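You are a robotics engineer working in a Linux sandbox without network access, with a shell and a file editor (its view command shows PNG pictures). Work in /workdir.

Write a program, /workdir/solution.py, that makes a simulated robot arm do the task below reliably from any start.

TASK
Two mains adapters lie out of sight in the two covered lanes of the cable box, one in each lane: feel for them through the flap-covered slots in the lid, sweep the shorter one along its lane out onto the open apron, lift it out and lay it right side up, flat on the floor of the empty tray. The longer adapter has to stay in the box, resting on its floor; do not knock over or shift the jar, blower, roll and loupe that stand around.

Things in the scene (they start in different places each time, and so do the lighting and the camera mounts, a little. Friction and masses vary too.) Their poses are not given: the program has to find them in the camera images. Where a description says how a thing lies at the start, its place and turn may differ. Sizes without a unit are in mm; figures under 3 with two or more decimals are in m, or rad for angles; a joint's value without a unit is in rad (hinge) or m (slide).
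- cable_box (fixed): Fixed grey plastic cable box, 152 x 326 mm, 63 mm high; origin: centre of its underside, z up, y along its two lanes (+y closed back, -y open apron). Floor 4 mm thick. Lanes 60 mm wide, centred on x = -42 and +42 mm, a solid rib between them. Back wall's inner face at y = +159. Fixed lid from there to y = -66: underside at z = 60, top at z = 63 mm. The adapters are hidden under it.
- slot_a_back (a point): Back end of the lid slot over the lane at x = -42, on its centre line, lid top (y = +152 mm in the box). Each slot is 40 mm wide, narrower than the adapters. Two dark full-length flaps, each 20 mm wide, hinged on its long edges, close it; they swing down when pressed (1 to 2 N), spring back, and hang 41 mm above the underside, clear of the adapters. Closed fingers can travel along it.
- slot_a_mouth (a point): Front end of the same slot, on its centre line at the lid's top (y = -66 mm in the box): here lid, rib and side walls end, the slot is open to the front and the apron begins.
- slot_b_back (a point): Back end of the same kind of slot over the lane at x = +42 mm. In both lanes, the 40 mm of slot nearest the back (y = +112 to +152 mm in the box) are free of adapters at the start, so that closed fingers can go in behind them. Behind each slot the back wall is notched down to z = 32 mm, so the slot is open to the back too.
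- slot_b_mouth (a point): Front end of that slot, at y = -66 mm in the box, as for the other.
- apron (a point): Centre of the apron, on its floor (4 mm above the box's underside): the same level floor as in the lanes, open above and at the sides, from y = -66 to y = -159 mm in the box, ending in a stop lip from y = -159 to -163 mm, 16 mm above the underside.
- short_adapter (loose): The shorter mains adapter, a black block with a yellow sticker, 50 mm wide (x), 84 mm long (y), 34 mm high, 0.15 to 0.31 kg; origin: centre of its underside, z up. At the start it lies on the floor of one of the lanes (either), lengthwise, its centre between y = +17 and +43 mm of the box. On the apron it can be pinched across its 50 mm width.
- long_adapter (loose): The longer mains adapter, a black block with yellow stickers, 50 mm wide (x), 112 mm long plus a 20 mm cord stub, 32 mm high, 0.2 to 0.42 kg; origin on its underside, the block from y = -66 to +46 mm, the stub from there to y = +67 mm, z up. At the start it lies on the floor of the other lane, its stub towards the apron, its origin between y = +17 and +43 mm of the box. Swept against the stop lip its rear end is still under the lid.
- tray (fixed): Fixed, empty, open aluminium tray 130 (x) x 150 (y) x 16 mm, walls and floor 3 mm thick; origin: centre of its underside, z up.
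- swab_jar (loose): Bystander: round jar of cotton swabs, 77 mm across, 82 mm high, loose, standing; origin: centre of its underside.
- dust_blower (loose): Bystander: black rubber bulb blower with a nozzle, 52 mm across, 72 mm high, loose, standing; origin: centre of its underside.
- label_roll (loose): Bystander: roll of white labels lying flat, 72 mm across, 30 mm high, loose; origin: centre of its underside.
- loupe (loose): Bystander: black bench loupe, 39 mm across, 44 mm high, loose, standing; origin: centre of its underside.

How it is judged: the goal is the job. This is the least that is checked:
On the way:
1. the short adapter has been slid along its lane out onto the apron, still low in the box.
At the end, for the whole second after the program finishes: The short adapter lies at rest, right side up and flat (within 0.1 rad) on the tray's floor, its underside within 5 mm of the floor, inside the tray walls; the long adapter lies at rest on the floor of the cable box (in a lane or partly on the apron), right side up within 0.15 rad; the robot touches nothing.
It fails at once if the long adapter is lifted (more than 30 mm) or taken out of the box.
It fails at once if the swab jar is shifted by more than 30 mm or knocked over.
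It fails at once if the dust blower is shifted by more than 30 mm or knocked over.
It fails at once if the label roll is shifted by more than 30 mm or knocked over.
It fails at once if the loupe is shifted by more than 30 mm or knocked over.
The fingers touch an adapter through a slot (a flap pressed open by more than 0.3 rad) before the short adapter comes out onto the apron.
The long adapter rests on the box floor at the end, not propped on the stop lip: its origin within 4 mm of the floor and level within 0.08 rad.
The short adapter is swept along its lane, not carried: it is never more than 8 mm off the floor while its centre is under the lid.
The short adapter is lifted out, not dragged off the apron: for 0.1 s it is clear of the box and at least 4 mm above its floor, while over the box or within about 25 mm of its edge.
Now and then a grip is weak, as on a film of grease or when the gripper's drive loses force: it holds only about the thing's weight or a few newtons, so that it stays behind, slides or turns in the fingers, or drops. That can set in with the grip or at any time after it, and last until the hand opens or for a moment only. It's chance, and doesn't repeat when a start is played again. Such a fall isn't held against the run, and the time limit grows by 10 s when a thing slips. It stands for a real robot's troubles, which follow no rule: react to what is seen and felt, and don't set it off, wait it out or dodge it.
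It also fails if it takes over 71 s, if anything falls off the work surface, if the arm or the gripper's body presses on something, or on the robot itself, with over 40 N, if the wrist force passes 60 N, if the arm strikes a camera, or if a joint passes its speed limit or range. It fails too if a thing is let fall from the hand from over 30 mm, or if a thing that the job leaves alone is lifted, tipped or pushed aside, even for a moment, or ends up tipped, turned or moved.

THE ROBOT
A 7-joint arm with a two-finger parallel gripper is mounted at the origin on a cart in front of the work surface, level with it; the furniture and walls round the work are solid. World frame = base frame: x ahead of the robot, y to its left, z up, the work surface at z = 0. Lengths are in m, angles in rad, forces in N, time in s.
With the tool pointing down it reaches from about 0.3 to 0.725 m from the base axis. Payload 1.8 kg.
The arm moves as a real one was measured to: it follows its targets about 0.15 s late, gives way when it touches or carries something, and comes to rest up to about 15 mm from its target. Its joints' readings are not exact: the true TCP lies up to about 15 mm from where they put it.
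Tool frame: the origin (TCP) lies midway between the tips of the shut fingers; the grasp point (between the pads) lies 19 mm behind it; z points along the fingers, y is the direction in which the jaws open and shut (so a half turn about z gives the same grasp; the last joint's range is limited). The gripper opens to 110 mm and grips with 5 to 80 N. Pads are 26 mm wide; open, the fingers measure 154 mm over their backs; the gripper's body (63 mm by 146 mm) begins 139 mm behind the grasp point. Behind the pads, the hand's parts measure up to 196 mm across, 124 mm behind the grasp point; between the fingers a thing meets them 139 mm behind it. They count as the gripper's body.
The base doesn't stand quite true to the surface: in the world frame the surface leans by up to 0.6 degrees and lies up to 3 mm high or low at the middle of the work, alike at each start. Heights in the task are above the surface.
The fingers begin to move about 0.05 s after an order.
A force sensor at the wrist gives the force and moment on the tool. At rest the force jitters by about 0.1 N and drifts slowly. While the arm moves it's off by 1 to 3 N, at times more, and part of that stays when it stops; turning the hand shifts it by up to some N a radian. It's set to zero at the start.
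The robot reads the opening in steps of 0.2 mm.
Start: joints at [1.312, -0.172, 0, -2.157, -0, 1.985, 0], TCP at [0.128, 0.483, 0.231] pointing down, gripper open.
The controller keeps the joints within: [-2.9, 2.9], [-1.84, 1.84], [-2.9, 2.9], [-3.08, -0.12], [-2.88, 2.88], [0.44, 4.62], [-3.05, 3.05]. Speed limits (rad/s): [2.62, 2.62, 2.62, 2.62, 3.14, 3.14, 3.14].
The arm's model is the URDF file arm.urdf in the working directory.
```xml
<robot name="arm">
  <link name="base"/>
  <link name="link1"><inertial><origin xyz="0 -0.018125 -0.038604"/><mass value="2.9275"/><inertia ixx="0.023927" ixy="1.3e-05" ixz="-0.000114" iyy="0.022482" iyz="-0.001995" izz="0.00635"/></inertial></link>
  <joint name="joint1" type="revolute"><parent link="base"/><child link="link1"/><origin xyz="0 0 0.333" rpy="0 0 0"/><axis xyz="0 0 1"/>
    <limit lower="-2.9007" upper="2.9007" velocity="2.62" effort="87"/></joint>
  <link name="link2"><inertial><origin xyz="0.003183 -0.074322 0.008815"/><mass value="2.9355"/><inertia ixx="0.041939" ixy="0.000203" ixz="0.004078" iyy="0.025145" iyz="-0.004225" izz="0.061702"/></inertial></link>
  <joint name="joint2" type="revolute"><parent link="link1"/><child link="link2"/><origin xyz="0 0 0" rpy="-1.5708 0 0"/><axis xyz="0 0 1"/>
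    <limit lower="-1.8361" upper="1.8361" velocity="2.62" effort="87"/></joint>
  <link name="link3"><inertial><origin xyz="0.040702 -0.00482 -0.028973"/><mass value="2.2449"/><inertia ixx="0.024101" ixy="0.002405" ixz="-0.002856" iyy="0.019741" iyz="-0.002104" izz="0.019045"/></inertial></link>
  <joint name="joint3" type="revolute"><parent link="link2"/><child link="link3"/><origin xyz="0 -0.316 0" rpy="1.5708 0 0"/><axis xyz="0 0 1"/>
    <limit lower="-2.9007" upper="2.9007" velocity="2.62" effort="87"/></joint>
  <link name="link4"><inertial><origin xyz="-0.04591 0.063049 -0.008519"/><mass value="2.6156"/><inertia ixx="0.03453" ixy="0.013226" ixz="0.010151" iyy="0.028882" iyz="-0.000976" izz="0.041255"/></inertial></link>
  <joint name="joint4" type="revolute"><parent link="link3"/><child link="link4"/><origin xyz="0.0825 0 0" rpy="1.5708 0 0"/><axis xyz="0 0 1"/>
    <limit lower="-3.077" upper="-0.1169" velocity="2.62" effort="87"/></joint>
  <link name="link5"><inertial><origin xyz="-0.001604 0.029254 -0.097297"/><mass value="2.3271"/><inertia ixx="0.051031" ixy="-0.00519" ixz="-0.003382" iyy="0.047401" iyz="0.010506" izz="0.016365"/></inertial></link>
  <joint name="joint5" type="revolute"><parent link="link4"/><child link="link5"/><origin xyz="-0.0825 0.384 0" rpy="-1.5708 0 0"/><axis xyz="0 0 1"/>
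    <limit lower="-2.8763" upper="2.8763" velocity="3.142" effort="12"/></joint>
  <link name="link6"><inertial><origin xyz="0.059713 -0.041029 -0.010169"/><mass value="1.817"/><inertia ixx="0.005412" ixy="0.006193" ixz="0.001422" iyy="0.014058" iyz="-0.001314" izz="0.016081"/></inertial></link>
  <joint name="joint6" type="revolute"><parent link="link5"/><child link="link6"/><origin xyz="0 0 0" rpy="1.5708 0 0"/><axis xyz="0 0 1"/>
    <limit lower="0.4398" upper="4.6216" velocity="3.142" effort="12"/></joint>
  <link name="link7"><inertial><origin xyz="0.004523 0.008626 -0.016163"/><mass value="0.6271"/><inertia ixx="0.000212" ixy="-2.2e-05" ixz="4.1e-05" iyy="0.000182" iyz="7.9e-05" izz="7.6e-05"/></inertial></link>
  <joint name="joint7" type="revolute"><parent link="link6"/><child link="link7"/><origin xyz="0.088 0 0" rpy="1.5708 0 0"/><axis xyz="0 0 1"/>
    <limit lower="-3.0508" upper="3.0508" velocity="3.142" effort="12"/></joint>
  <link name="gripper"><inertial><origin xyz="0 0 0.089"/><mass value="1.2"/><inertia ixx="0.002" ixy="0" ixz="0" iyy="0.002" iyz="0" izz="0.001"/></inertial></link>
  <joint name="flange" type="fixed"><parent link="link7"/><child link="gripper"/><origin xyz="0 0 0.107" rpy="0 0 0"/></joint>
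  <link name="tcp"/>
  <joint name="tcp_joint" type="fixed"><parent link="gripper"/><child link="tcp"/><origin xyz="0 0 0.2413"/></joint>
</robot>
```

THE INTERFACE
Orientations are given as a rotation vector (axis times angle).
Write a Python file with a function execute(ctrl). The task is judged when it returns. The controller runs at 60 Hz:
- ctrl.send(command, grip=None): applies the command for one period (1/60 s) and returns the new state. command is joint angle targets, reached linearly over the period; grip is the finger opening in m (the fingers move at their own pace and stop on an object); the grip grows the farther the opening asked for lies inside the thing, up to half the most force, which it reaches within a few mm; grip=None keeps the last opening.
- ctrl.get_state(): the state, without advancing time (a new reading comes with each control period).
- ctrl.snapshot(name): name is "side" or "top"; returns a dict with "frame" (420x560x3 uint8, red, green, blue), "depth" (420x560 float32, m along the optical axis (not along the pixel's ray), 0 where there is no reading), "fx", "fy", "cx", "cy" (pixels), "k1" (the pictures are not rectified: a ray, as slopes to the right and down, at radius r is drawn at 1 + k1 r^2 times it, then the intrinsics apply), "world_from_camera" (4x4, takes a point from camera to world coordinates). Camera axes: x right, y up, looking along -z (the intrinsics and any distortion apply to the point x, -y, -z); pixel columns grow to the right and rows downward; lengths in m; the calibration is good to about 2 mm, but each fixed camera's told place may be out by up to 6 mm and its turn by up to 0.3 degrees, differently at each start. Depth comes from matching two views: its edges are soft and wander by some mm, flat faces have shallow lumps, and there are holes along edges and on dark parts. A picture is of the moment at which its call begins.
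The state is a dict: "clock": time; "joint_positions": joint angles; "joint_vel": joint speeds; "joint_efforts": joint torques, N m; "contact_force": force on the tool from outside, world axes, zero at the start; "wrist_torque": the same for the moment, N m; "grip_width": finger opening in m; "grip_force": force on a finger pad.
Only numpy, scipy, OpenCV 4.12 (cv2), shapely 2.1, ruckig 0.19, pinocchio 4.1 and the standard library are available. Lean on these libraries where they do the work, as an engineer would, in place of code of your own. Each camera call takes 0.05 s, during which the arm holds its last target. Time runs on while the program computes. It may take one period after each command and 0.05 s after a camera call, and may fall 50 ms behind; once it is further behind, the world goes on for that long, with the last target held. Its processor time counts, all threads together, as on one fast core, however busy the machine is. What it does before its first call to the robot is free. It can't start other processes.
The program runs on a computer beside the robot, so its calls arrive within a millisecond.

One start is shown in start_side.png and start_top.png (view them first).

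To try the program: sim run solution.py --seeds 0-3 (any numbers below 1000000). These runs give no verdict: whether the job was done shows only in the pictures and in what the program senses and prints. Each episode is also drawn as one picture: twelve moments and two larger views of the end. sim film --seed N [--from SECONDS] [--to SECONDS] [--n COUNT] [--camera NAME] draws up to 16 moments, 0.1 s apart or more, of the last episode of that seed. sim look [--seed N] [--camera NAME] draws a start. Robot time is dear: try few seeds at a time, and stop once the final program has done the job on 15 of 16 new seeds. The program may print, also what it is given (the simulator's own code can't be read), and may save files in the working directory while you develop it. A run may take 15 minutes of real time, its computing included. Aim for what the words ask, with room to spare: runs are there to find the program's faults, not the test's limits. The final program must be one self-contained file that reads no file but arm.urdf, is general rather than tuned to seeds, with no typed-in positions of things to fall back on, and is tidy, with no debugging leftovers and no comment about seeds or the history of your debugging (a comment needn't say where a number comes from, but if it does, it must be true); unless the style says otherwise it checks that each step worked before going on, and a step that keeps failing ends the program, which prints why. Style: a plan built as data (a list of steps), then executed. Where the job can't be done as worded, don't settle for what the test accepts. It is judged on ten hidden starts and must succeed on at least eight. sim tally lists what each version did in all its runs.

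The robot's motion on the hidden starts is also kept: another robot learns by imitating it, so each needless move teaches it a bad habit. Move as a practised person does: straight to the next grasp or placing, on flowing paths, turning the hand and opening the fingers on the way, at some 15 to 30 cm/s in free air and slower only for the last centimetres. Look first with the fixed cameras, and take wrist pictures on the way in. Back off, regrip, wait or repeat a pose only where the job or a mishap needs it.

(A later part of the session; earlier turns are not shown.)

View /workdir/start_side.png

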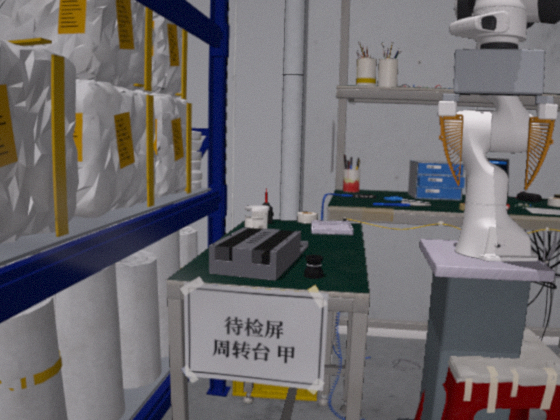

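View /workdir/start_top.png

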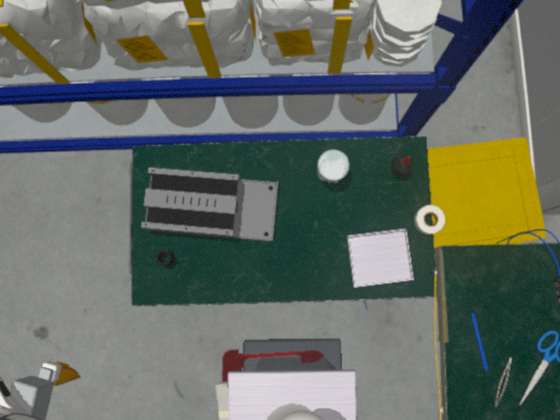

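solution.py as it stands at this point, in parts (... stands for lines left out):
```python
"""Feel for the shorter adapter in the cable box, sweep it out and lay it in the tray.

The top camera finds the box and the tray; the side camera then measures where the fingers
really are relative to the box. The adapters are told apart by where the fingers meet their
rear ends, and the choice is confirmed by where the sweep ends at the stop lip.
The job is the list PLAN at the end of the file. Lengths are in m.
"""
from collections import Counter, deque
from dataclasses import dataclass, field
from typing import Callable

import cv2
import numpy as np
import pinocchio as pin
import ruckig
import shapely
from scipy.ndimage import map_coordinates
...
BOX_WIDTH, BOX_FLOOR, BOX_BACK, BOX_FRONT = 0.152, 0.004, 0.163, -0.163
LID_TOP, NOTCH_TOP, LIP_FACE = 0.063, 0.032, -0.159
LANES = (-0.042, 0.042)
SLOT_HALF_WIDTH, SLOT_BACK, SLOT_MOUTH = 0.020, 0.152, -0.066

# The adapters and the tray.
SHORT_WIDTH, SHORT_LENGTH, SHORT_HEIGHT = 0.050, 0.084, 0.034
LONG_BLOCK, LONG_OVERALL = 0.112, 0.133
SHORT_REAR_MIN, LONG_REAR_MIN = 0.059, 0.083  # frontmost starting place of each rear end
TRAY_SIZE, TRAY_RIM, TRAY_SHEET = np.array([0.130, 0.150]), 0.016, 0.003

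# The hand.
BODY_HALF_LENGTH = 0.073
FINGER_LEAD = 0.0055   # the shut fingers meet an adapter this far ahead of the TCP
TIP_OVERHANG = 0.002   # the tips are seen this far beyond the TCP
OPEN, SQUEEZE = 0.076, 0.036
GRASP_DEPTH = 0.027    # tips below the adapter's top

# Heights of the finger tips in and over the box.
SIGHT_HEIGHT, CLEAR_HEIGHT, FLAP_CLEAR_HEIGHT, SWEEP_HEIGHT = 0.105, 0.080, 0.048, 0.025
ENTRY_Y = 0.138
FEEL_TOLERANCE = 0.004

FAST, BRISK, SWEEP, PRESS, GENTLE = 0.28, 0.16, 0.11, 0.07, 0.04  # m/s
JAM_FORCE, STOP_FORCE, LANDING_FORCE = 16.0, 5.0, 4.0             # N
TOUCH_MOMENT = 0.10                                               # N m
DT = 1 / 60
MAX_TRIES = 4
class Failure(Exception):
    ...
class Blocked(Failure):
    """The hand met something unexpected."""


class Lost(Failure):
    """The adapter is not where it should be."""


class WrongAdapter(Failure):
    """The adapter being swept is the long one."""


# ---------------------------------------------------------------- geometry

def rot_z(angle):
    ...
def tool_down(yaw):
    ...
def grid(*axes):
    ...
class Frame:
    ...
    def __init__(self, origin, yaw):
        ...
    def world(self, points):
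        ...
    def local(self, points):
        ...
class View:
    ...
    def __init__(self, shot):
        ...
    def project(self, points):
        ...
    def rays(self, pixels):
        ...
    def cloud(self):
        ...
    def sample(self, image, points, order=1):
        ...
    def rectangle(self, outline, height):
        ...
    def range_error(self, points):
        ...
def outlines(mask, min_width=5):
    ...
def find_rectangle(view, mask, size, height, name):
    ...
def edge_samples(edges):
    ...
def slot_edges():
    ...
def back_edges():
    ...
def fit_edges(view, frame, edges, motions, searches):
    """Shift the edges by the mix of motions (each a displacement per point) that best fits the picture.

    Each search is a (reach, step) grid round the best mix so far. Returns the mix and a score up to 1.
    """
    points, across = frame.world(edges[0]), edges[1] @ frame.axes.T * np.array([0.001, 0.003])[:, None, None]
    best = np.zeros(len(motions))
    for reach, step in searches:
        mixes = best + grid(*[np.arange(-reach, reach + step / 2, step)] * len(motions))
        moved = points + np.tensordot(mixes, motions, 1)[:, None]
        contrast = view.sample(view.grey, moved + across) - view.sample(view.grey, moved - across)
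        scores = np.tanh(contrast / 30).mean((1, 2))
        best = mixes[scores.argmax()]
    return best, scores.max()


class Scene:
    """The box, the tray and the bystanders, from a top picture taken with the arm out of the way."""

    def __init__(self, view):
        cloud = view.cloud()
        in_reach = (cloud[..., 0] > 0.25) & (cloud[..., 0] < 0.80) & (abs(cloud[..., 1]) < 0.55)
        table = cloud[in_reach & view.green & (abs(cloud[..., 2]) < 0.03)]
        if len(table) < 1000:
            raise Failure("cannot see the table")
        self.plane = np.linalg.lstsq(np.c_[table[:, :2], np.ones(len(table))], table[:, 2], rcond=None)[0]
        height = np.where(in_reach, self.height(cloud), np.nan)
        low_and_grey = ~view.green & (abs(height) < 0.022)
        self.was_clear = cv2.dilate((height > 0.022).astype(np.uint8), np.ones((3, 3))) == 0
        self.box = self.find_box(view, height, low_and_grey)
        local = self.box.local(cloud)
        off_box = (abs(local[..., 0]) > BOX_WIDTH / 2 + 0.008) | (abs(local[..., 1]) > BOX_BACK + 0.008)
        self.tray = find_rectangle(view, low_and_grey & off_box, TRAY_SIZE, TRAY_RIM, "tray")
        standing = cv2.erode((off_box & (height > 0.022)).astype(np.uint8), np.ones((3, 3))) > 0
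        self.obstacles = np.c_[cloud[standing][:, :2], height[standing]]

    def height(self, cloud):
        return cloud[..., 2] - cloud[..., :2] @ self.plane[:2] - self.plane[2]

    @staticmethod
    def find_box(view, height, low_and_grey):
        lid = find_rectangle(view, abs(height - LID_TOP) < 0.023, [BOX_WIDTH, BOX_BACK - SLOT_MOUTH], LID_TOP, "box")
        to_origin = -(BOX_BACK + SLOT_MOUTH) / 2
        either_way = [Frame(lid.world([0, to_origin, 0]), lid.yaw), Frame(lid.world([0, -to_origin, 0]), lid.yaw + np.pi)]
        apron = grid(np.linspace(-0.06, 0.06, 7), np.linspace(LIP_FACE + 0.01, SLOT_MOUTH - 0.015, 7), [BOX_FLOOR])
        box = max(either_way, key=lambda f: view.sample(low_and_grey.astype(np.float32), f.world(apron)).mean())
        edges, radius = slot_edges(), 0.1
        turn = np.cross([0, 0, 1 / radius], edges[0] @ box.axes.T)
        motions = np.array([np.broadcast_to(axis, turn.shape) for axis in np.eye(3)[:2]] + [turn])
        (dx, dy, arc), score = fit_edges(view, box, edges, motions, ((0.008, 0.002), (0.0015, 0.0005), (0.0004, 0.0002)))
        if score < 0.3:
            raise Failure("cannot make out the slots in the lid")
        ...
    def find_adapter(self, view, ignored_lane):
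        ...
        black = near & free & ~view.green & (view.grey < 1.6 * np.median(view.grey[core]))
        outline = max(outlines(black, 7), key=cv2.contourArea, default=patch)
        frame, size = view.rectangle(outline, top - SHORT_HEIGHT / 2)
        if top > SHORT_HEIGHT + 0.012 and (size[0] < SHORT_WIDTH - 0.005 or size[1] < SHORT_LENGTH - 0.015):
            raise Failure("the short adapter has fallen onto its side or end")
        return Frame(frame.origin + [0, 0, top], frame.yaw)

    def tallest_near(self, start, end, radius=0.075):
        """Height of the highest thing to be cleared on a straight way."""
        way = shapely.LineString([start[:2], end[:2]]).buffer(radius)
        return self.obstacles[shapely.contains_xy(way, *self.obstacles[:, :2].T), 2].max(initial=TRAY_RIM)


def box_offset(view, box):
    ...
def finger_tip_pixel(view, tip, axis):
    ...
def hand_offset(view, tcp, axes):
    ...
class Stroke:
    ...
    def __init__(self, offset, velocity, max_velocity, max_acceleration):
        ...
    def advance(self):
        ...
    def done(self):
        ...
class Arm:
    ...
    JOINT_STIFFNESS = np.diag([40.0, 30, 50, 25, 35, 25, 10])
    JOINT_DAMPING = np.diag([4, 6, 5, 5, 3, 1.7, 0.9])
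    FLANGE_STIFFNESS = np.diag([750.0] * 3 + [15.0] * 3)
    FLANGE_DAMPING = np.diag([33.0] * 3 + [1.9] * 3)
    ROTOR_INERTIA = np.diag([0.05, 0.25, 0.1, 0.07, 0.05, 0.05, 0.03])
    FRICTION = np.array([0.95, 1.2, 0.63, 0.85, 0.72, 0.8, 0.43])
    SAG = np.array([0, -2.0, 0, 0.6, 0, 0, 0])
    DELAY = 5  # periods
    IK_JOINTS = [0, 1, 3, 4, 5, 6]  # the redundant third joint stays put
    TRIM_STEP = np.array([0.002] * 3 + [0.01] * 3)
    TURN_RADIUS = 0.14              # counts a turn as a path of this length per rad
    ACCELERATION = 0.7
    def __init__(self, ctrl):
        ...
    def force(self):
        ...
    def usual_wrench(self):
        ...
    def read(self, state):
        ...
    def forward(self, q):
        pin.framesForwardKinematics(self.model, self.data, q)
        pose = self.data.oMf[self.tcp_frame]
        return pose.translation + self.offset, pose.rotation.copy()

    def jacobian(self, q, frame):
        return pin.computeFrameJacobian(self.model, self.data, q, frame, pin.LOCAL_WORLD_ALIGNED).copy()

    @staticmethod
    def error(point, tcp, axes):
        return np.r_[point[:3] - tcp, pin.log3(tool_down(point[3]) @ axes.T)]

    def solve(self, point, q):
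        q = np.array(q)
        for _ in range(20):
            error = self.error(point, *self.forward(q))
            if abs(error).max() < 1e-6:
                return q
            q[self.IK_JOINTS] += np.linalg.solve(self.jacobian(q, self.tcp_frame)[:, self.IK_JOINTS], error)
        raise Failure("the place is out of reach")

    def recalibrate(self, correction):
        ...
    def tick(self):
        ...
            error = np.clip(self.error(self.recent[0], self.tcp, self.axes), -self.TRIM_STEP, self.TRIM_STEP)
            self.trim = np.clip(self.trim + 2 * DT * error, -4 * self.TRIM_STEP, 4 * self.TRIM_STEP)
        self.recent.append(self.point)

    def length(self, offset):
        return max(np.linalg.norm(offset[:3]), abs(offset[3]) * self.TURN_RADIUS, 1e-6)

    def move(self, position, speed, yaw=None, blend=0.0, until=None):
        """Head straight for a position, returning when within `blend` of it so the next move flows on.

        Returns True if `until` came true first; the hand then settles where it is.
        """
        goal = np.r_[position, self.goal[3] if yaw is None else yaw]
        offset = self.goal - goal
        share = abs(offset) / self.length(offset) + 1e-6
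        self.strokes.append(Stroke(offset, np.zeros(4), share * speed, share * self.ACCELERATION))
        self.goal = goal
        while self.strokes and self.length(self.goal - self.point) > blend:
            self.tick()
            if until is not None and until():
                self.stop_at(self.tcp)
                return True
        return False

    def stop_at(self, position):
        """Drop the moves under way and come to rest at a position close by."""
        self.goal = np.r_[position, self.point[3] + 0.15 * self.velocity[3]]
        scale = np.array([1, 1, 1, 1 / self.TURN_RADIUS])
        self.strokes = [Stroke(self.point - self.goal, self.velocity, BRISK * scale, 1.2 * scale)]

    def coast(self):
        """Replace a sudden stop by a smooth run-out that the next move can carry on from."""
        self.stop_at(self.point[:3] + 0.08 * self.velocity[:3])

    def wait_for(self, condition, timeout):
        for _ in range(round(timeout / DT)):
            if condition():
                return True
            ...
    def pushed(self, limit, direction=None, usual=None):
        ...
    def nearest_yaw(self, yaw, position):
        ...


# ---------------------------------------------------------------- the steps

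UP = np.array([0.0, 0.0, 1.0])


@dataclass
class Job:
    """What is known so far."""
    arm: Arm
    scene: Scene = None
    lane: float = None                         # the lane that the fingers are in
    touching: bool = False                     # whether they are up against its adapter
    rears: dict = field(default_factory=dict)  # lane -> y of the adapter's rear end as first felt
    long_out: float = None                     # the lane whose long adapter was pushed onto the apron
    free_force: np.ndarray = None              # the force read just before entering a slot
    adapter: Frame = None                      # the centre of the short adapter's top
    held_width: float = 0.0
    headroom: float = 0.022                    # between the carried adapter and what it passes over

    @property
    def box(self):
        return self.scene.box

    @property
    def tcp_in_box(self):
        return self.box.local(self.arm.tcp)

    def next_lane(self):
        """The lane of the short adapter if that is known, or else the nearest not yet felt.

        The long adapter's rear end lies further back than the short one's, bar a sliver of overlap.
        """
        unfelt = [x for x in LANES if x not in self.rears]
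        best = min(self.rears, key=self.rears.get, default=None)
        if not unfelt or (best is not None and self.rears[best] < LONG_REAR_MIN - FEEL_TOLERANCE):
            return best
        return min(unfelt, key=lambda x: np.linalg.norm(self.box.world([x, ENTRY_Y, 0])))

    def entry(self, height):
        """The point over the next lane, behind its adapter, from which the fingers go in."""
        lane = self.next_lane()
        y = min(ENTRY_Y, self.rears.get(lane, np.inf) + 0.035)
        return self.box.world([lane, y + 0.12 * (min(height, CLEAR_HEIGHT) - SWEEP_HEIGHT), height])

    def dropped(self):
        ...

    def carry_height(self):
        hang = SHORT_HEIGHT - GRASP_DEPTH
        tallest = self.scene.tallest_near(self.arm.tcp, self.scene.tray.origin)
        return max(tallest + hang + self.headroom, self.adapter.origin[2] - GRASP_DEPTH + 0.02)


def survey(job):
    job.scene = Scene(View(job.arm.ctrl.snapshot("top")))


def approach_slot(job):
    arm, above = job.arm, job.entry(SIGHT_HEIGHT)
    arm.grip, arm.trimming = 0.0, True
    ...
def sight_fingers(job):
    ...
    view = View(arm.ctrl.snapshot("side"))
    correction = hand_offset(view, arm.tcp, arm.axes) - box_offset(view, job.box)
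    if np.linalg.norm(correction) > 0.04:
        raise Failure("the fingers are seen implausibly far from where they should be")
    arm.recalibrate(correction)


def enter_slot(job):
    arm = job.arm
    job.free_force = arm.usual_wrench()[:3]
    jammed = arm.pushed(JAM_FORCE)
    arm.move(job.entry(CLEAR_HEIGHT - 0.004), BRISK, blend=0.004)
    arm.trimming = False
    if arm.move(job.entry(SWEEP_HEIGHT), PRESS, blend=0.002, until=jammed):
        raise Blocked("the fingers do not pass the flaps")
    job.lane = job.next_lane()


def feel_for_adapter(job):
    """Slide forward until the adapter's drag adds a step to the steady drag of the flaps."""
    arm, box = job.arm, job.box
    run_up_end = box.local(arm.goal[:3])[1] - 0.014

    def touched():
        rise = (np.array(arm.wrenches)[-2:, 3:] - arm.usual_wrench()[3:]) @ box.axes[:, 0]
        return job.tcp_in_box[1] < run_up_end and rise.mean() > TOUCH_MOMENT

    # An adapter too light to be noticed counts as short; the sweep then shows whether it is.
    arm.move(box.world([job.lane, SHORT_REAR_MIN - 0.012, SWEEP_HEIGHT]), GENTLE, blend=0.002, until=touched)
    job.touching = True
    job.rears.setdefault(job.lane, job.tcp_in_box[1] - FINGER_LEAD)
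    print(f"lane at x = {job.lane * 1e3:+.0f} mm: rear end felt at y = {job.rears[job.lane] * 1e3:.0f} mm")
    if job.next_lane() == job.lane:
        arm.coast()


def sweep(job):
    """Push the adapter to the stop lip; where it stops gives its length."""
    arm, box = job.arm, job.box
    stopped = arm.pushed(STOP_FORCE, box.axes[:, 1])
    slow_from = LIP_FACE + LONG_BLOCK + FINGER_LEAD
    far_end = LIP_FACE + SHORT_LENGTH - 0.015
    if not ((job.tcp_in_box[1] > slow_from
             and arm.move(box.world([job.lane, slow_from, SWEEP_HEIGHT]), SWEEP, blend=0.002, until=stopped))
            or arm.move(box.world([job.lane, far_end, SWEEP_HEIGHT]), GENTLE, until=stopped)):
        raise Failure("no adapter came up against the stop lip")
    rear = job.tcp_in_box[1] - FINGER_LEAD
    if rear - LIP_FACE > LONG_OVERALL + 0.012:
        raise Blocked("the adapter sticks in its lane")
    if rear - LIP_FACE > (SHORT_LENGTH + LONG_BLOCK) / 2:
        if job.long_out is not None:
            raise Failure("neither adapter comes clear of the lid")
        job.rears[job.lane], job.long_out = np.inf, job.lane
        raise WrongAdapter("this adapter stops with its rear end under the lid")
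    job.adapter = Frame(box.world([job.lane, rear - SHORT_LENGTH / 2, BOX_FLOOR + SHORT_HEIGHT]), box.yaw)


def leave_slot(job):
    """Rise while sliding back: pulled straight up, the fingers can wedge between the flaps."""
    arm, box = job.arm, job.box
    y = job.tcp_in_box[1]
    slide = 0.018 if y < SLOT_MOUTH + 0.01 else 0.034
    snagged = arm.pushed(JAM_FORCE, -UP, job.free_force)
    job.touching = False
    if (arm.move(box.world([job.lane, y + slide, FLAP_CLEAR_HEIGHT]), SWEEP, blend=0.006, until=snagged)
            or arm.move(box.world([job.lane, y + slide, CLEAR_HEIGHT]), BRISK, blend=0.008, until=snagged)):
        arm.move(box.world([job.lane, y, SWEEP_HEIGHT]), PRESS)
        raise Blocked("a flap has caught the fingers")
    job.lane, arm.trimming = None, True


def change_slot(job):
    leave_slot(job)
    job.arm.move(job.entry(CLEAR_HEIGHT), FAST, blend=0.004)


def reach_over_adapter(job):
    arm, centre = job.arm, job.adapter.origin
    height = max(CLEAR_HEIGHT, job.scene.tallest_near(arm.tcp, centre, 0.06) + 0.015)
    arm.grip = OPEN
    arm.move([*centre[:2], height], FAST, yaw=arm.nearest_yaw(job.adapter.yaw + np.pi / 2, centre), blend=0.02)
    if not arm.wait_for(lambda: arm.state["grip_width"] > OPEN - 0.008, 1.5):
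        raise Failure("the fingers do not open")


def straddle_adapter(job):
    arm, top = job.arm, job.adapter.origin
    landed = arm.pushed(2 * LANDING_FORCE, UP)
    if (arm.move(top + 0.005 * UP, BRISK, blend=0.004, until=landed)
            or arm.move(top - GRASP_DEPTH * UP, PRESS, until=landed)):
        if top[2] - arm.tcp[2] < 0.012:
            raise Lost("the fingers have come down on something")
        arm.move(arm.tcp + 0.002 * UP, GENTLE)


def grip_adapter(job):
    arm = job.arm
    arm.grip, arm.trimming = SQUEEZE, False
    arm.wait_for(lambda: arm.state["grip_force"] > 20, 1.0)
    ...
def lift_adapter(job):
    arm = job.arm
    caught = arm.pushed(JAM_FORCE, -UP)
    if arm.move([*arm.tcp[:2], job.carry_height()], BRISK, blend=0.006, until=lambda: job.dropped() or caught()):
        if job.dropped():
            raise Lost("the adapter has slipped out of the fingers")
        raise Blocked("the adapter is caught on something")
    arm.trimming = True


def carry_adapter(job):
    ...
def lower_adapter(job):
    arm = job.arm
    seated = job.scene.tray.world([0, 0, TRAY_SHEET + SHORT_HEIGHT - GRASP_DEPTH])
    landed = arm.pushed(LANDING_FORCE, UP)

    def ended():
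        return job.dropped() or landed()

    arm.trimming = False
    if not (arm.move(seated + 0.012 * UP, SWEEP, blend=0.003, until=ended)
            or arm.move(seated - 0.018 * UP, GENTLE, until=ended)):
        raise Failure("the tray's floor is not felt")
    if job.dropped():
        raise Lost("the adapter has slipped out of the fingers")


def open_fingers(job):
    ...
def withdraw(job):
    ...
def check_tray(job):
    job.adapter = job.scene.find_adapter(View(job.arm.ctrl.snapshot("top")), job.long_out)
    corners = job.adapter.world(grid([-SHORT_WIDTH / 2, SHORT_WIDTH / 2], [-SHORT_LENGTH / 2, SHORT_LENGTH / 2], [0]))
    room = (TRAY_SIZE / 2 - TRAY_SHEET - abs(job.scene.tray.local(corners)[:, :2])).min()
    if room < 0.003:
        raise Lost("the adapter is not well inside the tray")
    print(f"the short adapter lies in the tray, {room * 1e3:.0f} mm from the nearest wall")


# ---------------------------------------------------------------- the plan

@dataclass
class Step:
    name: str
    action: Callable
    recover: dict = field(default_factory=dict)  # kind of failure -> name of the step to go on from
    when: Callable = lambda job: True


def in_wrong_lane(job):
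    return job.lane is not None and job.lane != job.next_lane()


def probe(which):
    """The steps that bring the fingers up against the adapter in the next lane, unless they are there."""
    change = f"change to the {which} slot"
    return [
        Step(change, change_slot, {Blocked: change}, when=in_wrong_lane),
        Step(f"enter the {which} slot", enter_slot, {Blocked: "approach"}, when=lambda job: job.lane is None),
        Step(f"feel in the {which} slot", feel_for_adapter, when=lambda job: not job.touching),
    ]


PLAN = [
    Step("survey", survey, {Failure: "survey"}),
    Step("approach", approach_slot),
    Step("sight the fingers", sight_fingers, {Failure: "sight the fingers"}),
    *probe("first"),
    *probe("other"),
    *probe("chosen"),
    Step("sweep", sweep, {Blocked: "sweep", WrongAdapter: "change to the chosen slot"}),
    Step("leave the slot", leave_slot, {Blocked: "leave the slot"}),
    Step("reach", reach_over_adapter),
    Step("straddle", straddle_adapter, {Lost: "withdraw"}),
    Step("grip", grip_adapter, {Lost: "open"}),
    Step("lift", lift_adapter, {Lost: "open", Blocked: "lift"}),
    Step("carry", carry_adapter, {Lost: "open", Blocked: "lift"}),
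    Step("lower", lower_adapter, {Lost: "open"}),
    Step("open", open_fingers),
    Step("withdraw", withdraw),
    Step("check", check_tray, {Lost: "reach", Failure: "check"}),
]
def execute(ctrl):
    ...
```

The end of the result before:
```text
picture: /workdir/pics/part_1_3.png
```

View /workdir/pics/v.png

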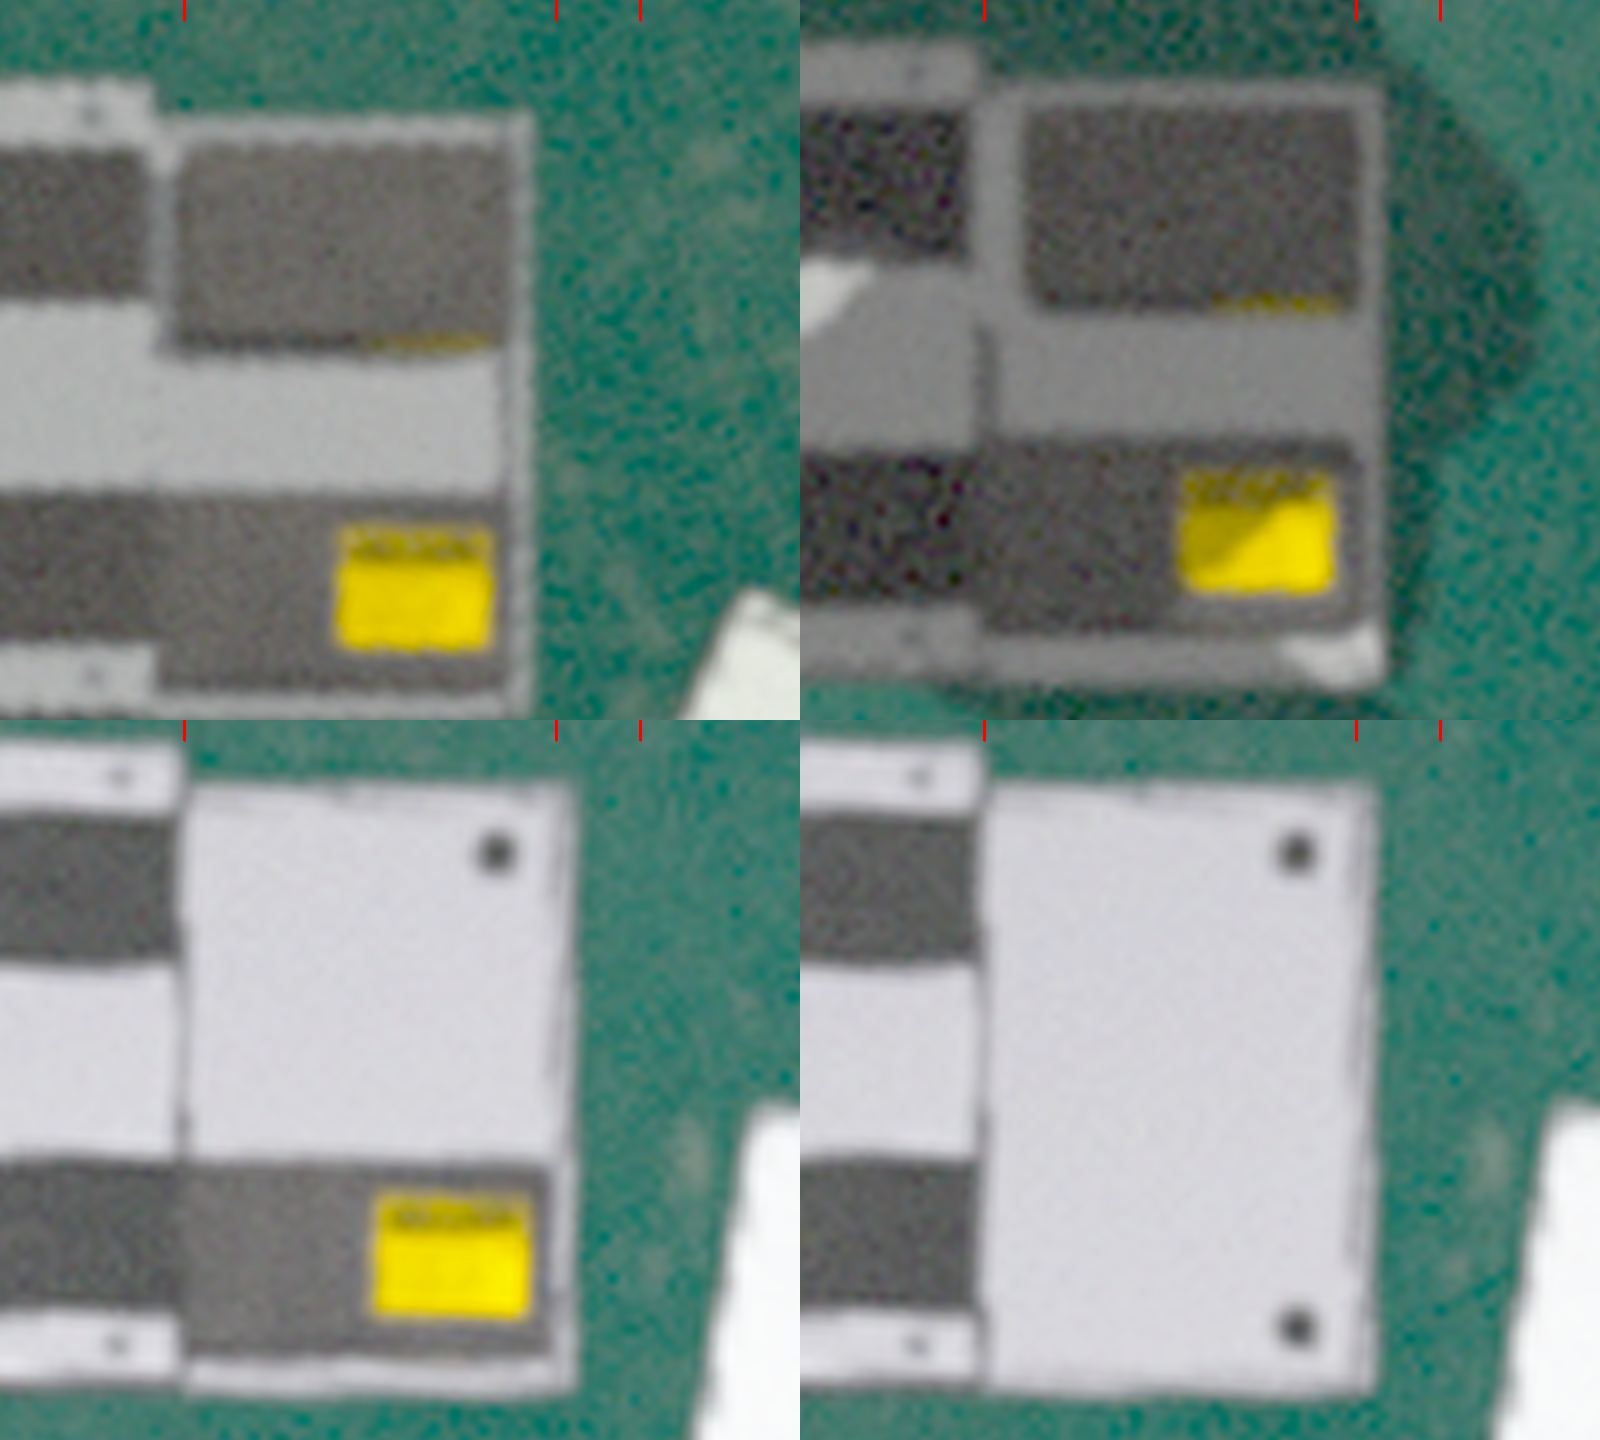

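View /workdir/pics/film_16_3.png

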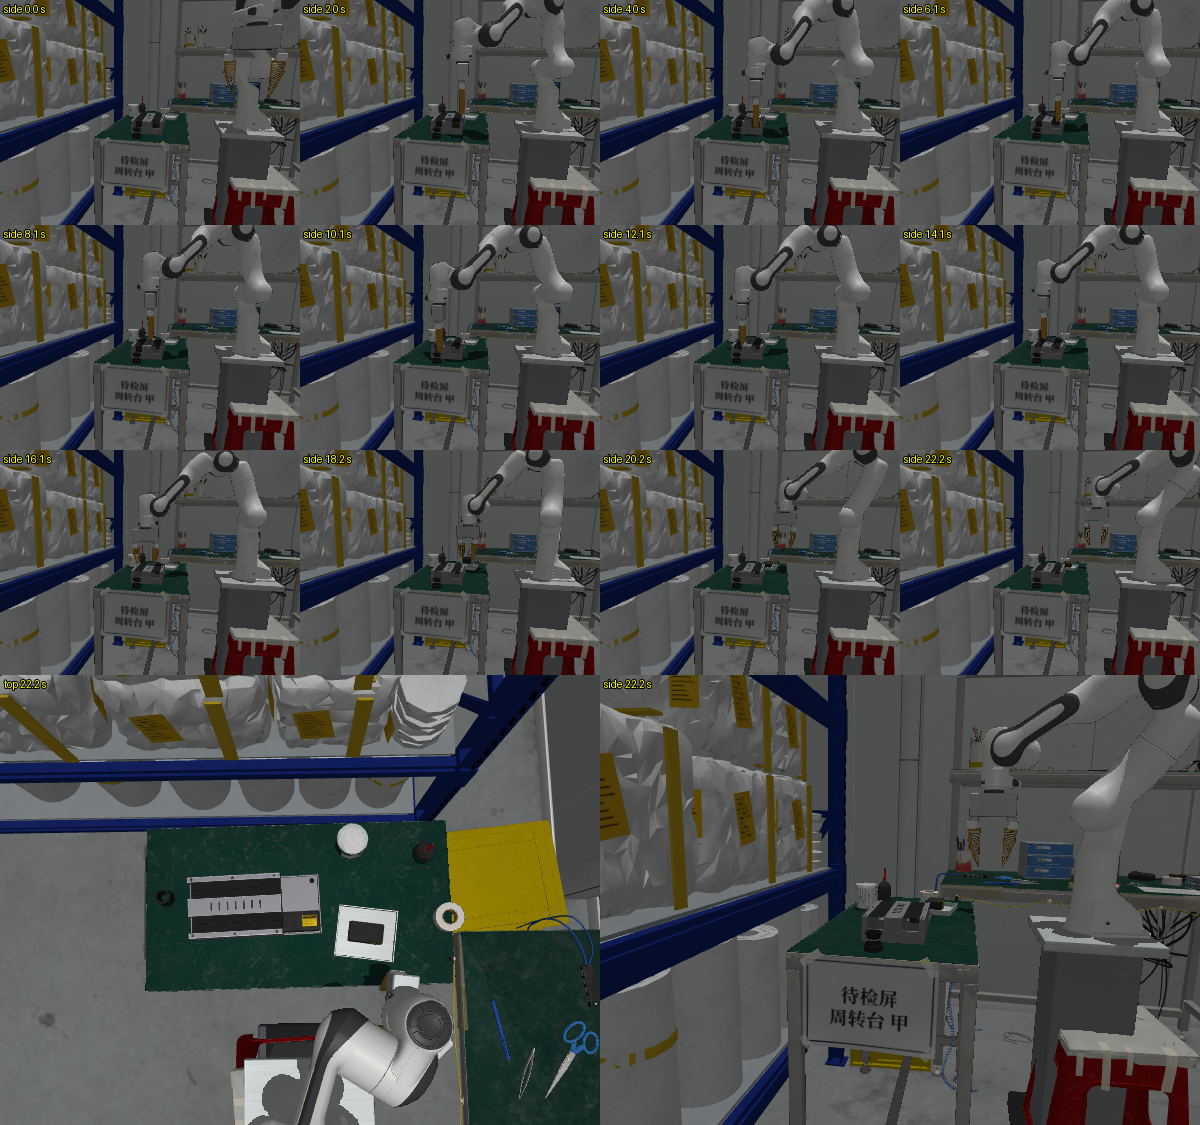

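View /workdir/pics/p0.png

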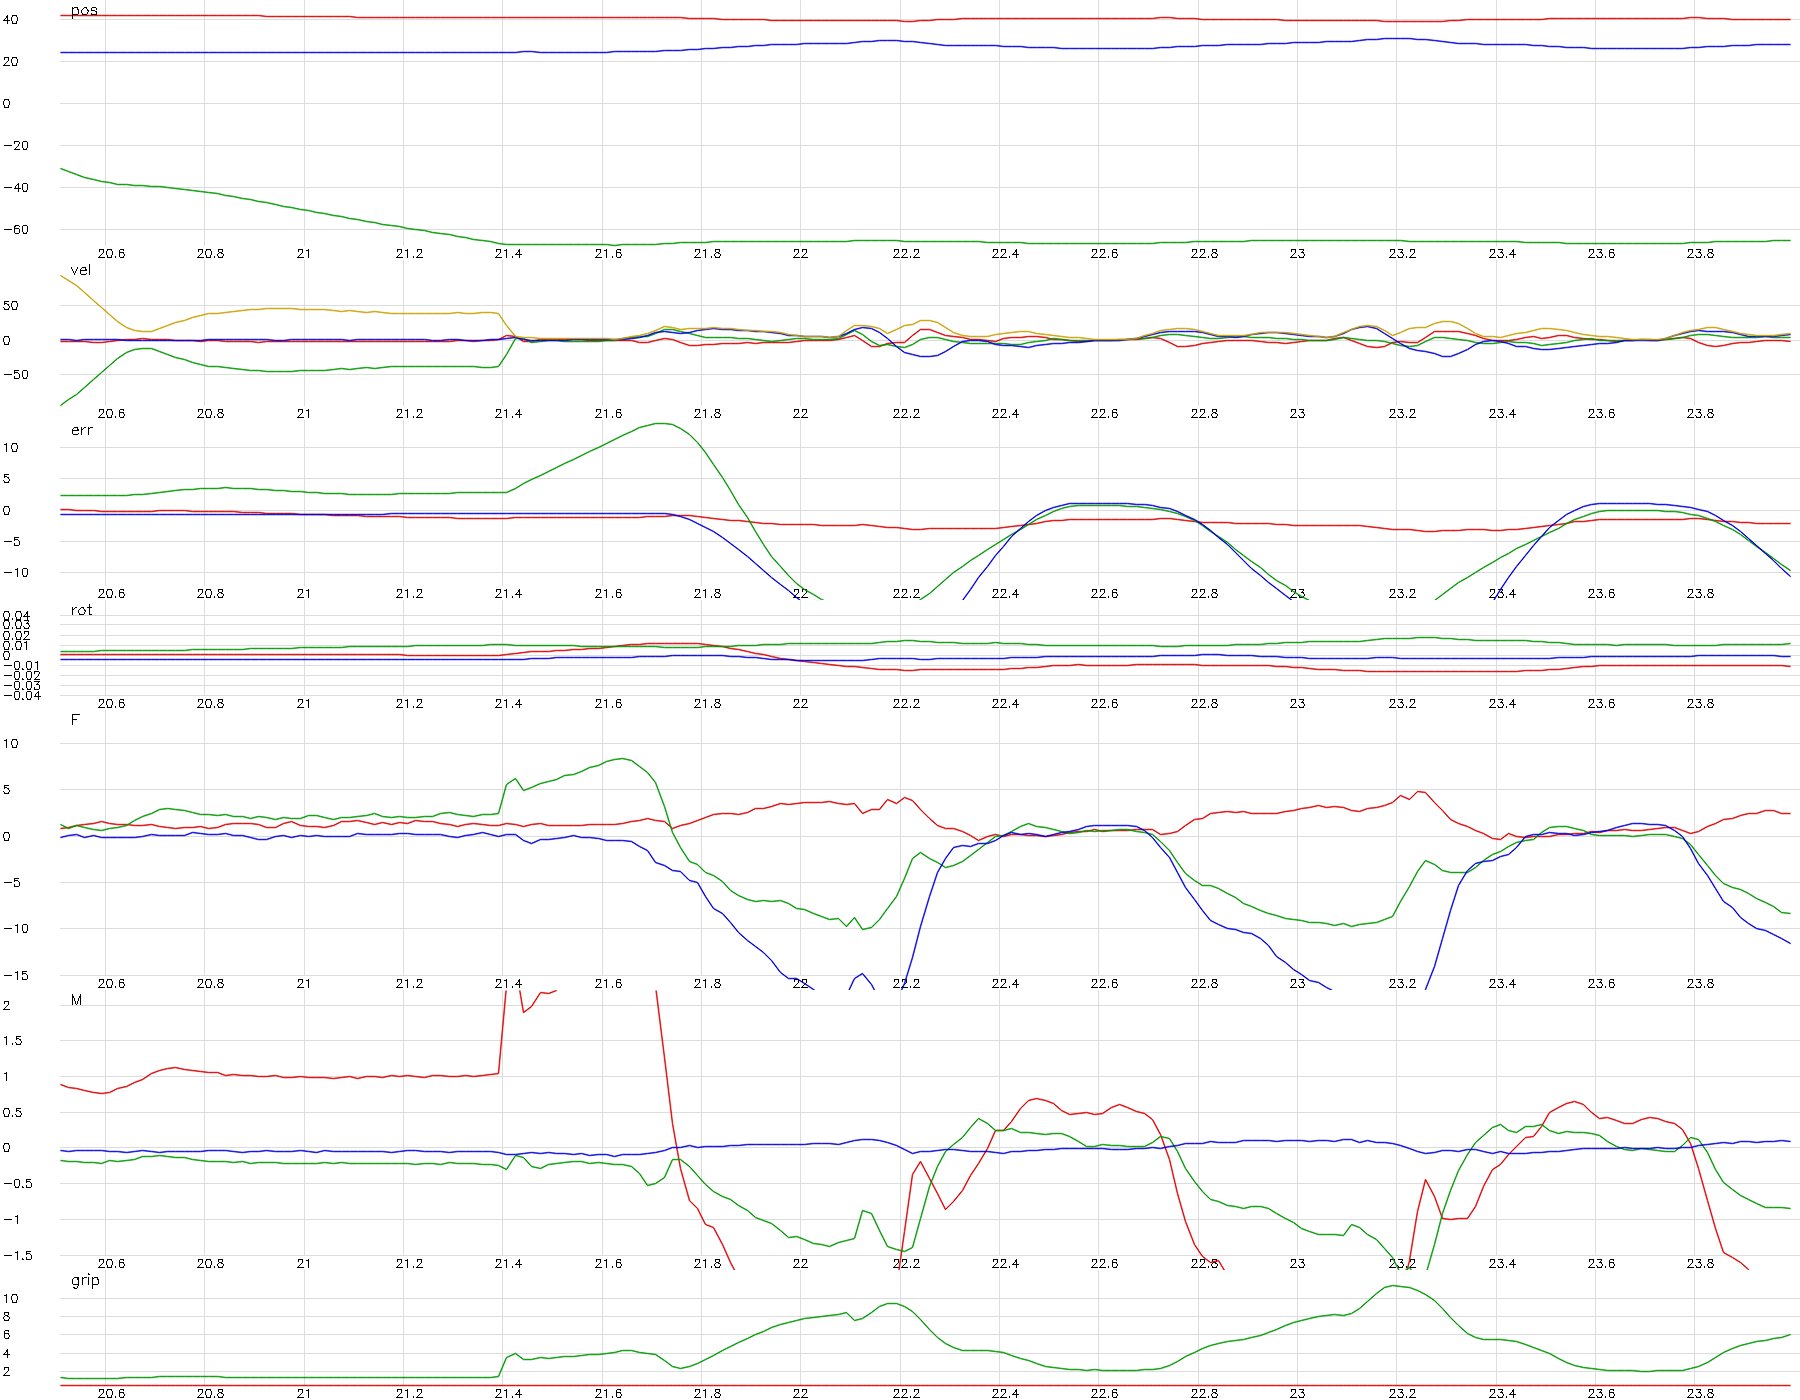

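```bash
cd /workdir; python3 - <<'E'
s=open('solution.py').read()
def rep(a,b):
    global s
    assert s.count(a)==1,a
    s=s.replace(a,b)
def between(a,b,new):
    global s
    i=s.index(a);j=s.index(b,i);s=s[:i]+new+s[j:]
rep('''really are relative to the box. The adapters are told apart by where the fingers meet their
rear ends, and the choice is confirmed by where the sweep ends at the stop lip.
''','''really are relative to the box. An adapter's length is felt by pushing it up against the stop
lip: if the one in the first lane proves to be the long one, it is left lying there.
''')
rep('''LONG_BLOCK, LONG_OVERALL = 0.112, 0.133
SHORT_REAR_MIN, LONG_REAR_MIN = 0.059, 0.083  # frontmost starting place of each rear end
''','''LONG_BLOCK, LONG_OVERALL, LONG_HEIGHT = 0.112, 0.133, 0.032
REAR_MIN, REAR_MAX = 0.059, 0.110  # range of y in which the adapters' rear ends start
''')
between('# Heights of the finger tips','DT = 1','''# The finger tips' way into, along and out of a slot.
SIGHT_HEIGHT, CLEAR_HEIGHT, SWEEP_HEIGHT = 0.105, 0.076, 0.027
ENTRY_Y = 0.134
# Rising more steeply than RAMP, or before they slide, the fingers can wedge between the flaps.
RAMP, RAMP_RUN_UP = 0.42, 0.012

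FAST, BRISK, SWEEP, PRESS, GENTLE = 0.28, 0.18, 0.13, 0.07, 0.035  # m/s
FLOW = 0.005  # overlap of consecutive moves that keeps the speed from dipping
FORCE_LIMIT, JAM_FORCE, SNAG_FORCE, STOP_FORCE, LANDING_FORCE = 25.0, 16.0, 11.0, 5.0, 4.0
TOUCH_MOMENT = 0.10
''')
between('class WrongAdapter','# ------','')
rep('''        in_reach = (cloud[..., 0] > 0.25) & (cloud[..., 0] < 0.80) & (abs(cloud[..., 1]) < 0.55)
        table = cloud[in_reach & view.green''','''        table = cloud[self.in_reach(cloud) & view.green''')
rep("height = np.where(in_reach, self.height(cloud), np.nan)","height = self.height(cloud)")
rep('''    def height(self, cloud):
        return cloud[..., 2] - cloud[..., :2] @ self.plane[:2] - self.plane[2]
''','''    @staticmethod
    def in_reach(cloud):
        return (cloud[..., 0] > 0.25) & (cloud[..., 0] < 0.80) & (abs(cloud[..., 1]) < 0.55)

    def height(self, cloud):
        """Heights above the table, NaN outside the work area."""
        return np.where(self.in_reach(cloud), cloud[..., 2] - cloud[..., :2] @ self.plane[:2] - self.plane[2], np.nan)
''')
rep('''    def tallest_near(''','''    def add_long_adapter(self, lane):
        top = grid(lane + np.linspace(-0.5, 0.5, 6) * SHORT_WIDTH, np.linspace(LIP_FACE, SLOT_MOUTH, 10),
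                   [BOX_FLOOR + LONG_HEIGHT])
        self.obstacles = np.vstack([self.obstacles, self.box.world(top)])

    def tallest_near(''')
between('    def move(self','    def stop_at','''    def move(self, position, speed, yaw=None, blend=0.0, until=None):
        """Head straight for a position, and follow as below."""
        goal = np.r_[position, self.goal[3] if yaw is None else yaw]
        offset = self.goal - goal
        share = abs(offset) / self.length(offset) + 1e-6
        self.strokes.append(Stroke(offset, np.zeros(4), share * speed, share * self.ACCELERATION))
        self.goal = goal
        return self.follow(blend, until)

    def follow(self, blend=0.0, until=None):
        """Go on until within `blend` of the goal, so that the next move flows on from this one.

        Returns True if `until` came true first; the hand then settles where it is.
        """
        while self.strokes and self.length(self.goal - self.point) > blend:
            self.tick()
            if until is not None and until():
                self.stop_at(self.tcp)
                return True
            if np.linalg.norm(self.force) > FORCE_LIMIT:
                self.stop_at(self.tcp)
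                self.wait_for(lambda: not self.strokes, 1.0)
                raise Blocked("the force on the hand is too high")
        return False

''')
between('@dataclass\nclass Job','def survey','''@dataclass
class Job:
    """What is known so far."""
    arm: Arm
    scene: Scene = None
    lane: float = None             # x of the lane being worked on
    long_lane: float = None        # set once the long adapter has been pushed to the lip
    free_force: np.ndarray = None  # the force read just before entering a slot
    adapter: Frame = None          # the centre of the short adapter's top, once known
    held_width: float = 0.0
    headroom: float = 0.020        # between the carried adapter and what it passes over

    @property
    def box(self):
        return self.scene.box

    @property
    def tcp_in_box(self):
        return self.box.local(self.arm.tcp)

    def in_lane(self, y, z):
        return self.box.world([self.lane, y, z])

    def dropped(self):
        return self.arm.state["grip_width"] < self.held_width - 0.006

    def carry_height(self):
        hang = SHORT_HEIGHT - GRASP_DEPTH
        tallest = self.scene.tallest_near(self.arm.tcp, self.scene.tray.origin)
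        return max(tallest + hang + self.headroom, self.adapter.origin[2] - GRASP_DEPTH + 0.02)


''')
rep('''snapshot("top")))


def approach_slot(job):
    arm, above = job.arm, job.entry(SIGHT_HEIGHT)''','''snapshot("top")))
    job.lane = min(LANES, key=lambda x: np.linalg.norm(job.box.world([x, ENTRY_Y, 0]) - job.arm.tcp))


def approach_slot(job):
    arm, above = job.arm, job.in_lane(ENTRY_Y + 0.008, SIGHT_HEIGHT)''')
between('def enter_slot','def straddle_adapter','''def enter_slot(job):
    arm = job.arm
    job.free_force = arm.usual_wrench()[:3]
    jammed = arm.pushed(JAM_FORCE)
    arm.move(job.in_lane(ENTRY_Y + 0.006, CLEAR_HEIGHT), FAST, blend=FLOW)
    arm.trimming = False
    if arm.move(job.in_lane(ENTRY_Y, SWEEP_HEIGHT), PRESS, blend=FLOW, until=jammed):
        raise Blocked("the fingers do not pass the flaps")


def feel_for_adapter(job):
    """Slide forward until the adapter's drag adds a step to the steady drag of the flaps."""
    arm = job.arm

    def touched():
        rise = (np.array(arm.wrenches)[-2:, 3:] - arm.usual_wrench()[3:]) @ job.box.axes[:, 0]
        return job.tcp_in_box[1] < REAR_MAX and rise.mean() > TOUCH_MOMENT

    if not arm.move(job.in_lane(REAR_MIN - 0.025, SWEEP_HEIGHT), PRESS, blend=FLOW, until=touched):
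        raise Lost("no adapter is felt yet")
    arm.coast()


def sweep_to_lip(job):
    """Push the adapter until the lip stops it, which gives its length."""
    arm = job.arm
    stopped = arm.pushed(STOP_FORCE, job.box.axes[:, 1])
    slow_from = LIP_FACE + FINGER_LEAD + (LONG_BLOCK if job.long_lane is None else SHORT_LENGTH) + 0.004
    if not ((job.tcp_in_box[1] > slow_from
             and arm.move(job.in_lane(slow_from, SWEEP_HEIGHT), SWEEP, blend=FLOW, until=stopped))
            or arm.move(job.in_lane(LIP_FACE + SHORT_LENGTH - 0.02, SWEEP_HEIGHT), GENTLE, until=stopped)):
        raise Failure("no adapter comes up against the stop lip")
    length = job.tcp_in_box[1] - FINGER_LEAD - LIP_FACE
    if length > LONG_OVERALL + 0.012:
        raise Blocked("the adapter sticks in its lane")
    print(f"the adapter in the lane at x = {job.lane * 1e3:+.0f} mm feels {length * 1e3:.0f} mm long")
    if length < (SHORT_LENGTH + LONG_BLOCK) / 2:
        job.adapter = Frame(job.in_lane(LIP_FACE + length - SHORT_LENGTH / 2, BOX_FLOOR + SHORT_HEIGHT), job.box.yaw)
    elif job.long_lane is None:
        job.long_lane = job.lane
        job.scene.add_long_adapter(job.lane)
    else:
        raise Failure("neither adapter comes clear of the lid")


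def ramp_out(job, waypoints):
    """Slide back off the adapter and on through the (y, z) waypoints, minding the flaps."""
    arm, (_, y, _) = job.arm, job.tcp_in_box
    snagged = arm.pushed(SNAG_FORCE, -UP, job.free_force)
    for waypoint in [(y + RAMP_RUN_UP, SWEEP_HEIGHT), *waypoints]:
        if arm.move(job.in_lane(*waypoint), BRISK, blend=FLOW, until=snagged):
            # A wedging flap shoves the fingers away from its own side: sink back, and keep nearer to it.
            shove, y, _ = job.tcp_in_box - [job.lane, 0, 0]
            job.lane -= 0.002 * np.sign(shove)
            arm.move(job.in_lane(y, SWEEP_HEIGHT), PRESS)
            raise Blocked("a flap has caught the fingers")
    arm.trimming = True


def change_lane(job):
    """Ramp up and out of the slot on the way back to the other lane's entry."""
    run = RAMP_RUN_UP + (CLEAR_HEIGHT - SWEEP_HEIGHT) / RAMP
    ramp_out(job, [(job.tcp_in_box[1] + run, CLEAR_HEIGHT)])
    if job.tcp_in_box[2] < LID_TOP - 0.003:
        raise Failure("the fingers have not come out of the slot")
    job.lane = max(LANES, key=lambda x: abs(x - job.long_lane))


def leave_mouth(job):
    """Rise over the adapter's rear edge on two short ramps, back and then forward out of the slot."""
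    top, rise = BOX_FLOOR + SHORT_HEIGHT, 0.008
    ramp_out(job, [(job.tcp_in_box[1] + RAMP_RUN_UP + rise / RAMP, SWEEP_HEIGHT + rise), (SLOT_MOUTH - 0.028, top + 0.018)])
    if job.tcp_in_box[1] > SLOT_MOUTH - 0.008:
        raise Failure("the fingers have not come out of the slot")


def reach_over_adapter(job):
    arm, top = job.arm, job.adapter.origin
    height = max(top[2], job.scene.tallest_near(arm.tcp, top, 0.06)) + 0.018
    arm.move([*top[:2], height], FAST, yaw=arm.nearest_yaw(job.adapter.yaw + np.pi / 2, top), blend=0.11)
    arm.grip = OPEN  # only now, so that the fingers do not swing out against the lid
    arm.follow(blend=0.015)
    if not arm.wait_for(lambda: arm.state["grip_width"] > OPEN - 0.008, 1.5):
        raise Failure("the fingers do not open")


''')
rep('''    if (arm.move(top + 0.005 * UP, BRISK, blend=0.004, until=landed)
            or arm.move(top - GRASP_DEPTH * UP, PRESS, until=landed)):''','''    if ((arm.goal[2] > top[2] + 0.03 and arm.move(top + 0.01 * UP, BRISK, blend=FLOW, until=landed))
            or arm.move(top - GRASP_DEPTH * UP, PRESS, until=landed)):''')
rep("BRISK, blend=0.006, until=lambda","BRISK, blend=0.008, until=lambda")
rep("SWEEP, blend=0.003, until=ended","SWEEP, blend=FLOW, until=ended")
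rep("seated + 0.012 * UP","seated + 0.008 * UP")
rep("job.long_out)","job.long_lane)")
between('def in_wrong_lane','    Step("reach"','''def short_not_found(job):
    return job.adapter is None


def try_lane(which):
    """The steps that feel out one lane; they are skipped once the short adapter is found."""
    sweep = f"sweep the {which} lane"
    return [
        Step(f"enter the {which} slot", enter_slot, {Blocked: "approach"}, short_not_found),
        Step(f"feel in the {which} lane", feel_for_adapter, {Lost: sweep}, short_not_found),
        Step(sweep, sweep_to_lip, {Blocked: sweep}, short_not_found),
    ]


PLAN = [
    Step("survey", survey, {Failure: "survey"}),
    Step("approach", approach_slot),
    Step("sight the fingers", sight_fingers, {Failure: "sight the fingers"}),
    *try_lane("first"),
    Step("change lane", change_lane, {Blocked: "change lane"}, short_not_found),
    *try_lane("other"),
    Step("leave the slot", leave_mouth, {Blocked: "leave the slot"}),
''')
open('solution.py','w').write(s)
E
cat > dev/t9.py <<'E'
import sys,pickle,glob;sys.path.insert(0,'.')
from solution import *
for f in glob.glob('dev/r_*'):
    d=pickle.load(open(f,'rb'));sh=d['shots']
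    if sh[-1][1]!='check':continue
    s=Scene(View(sh[0][2]));a=s.find_adapter(View(sh[-1][2]),-.042);print(f,s.tray.local(a.origin),(a.yaw-s.tray.yaw+1)%np.pi-1)
sn=sorted(glob.glob('dev/snap*'))
for f,g in zip(sn,sorted(glob.glob('dev/e2_*'))):
    s=Scene(View(pickle.load(open(f,'rb'))['top'][0]))
    a=s.find_adapter(View(pickle.load(open(g,'rb'))['top']),-.042);print(' adapter',s.box.local(a.origin),(a.yaw-s.box.yaw+1)%np.pi-1,[s.tallest_near(s.box.world([x,-.117,0]),s.tray.origin) for x in LANES])
E
python3 dev/t9.py
```

```text
dev/r_0.528_0.122.pkl [-0.00062739 -0.00063202  0.03373056] -0.011907126391798695
dev/r_0.495_0.078.pkl [-0.00068562 -0.00487146  0.03714112] 0.005527524000513928
 adapter [ 0.04151857 -0.11719835  0.03526365] -0.015405555701971552 [np.float64(0.016), np.float64(0.016)]
 adapter [ 0.04433334 -0.11958993  0.03539628] 0.11561915834429692 [np.float64(0.016), np.float64(0.016)]
```

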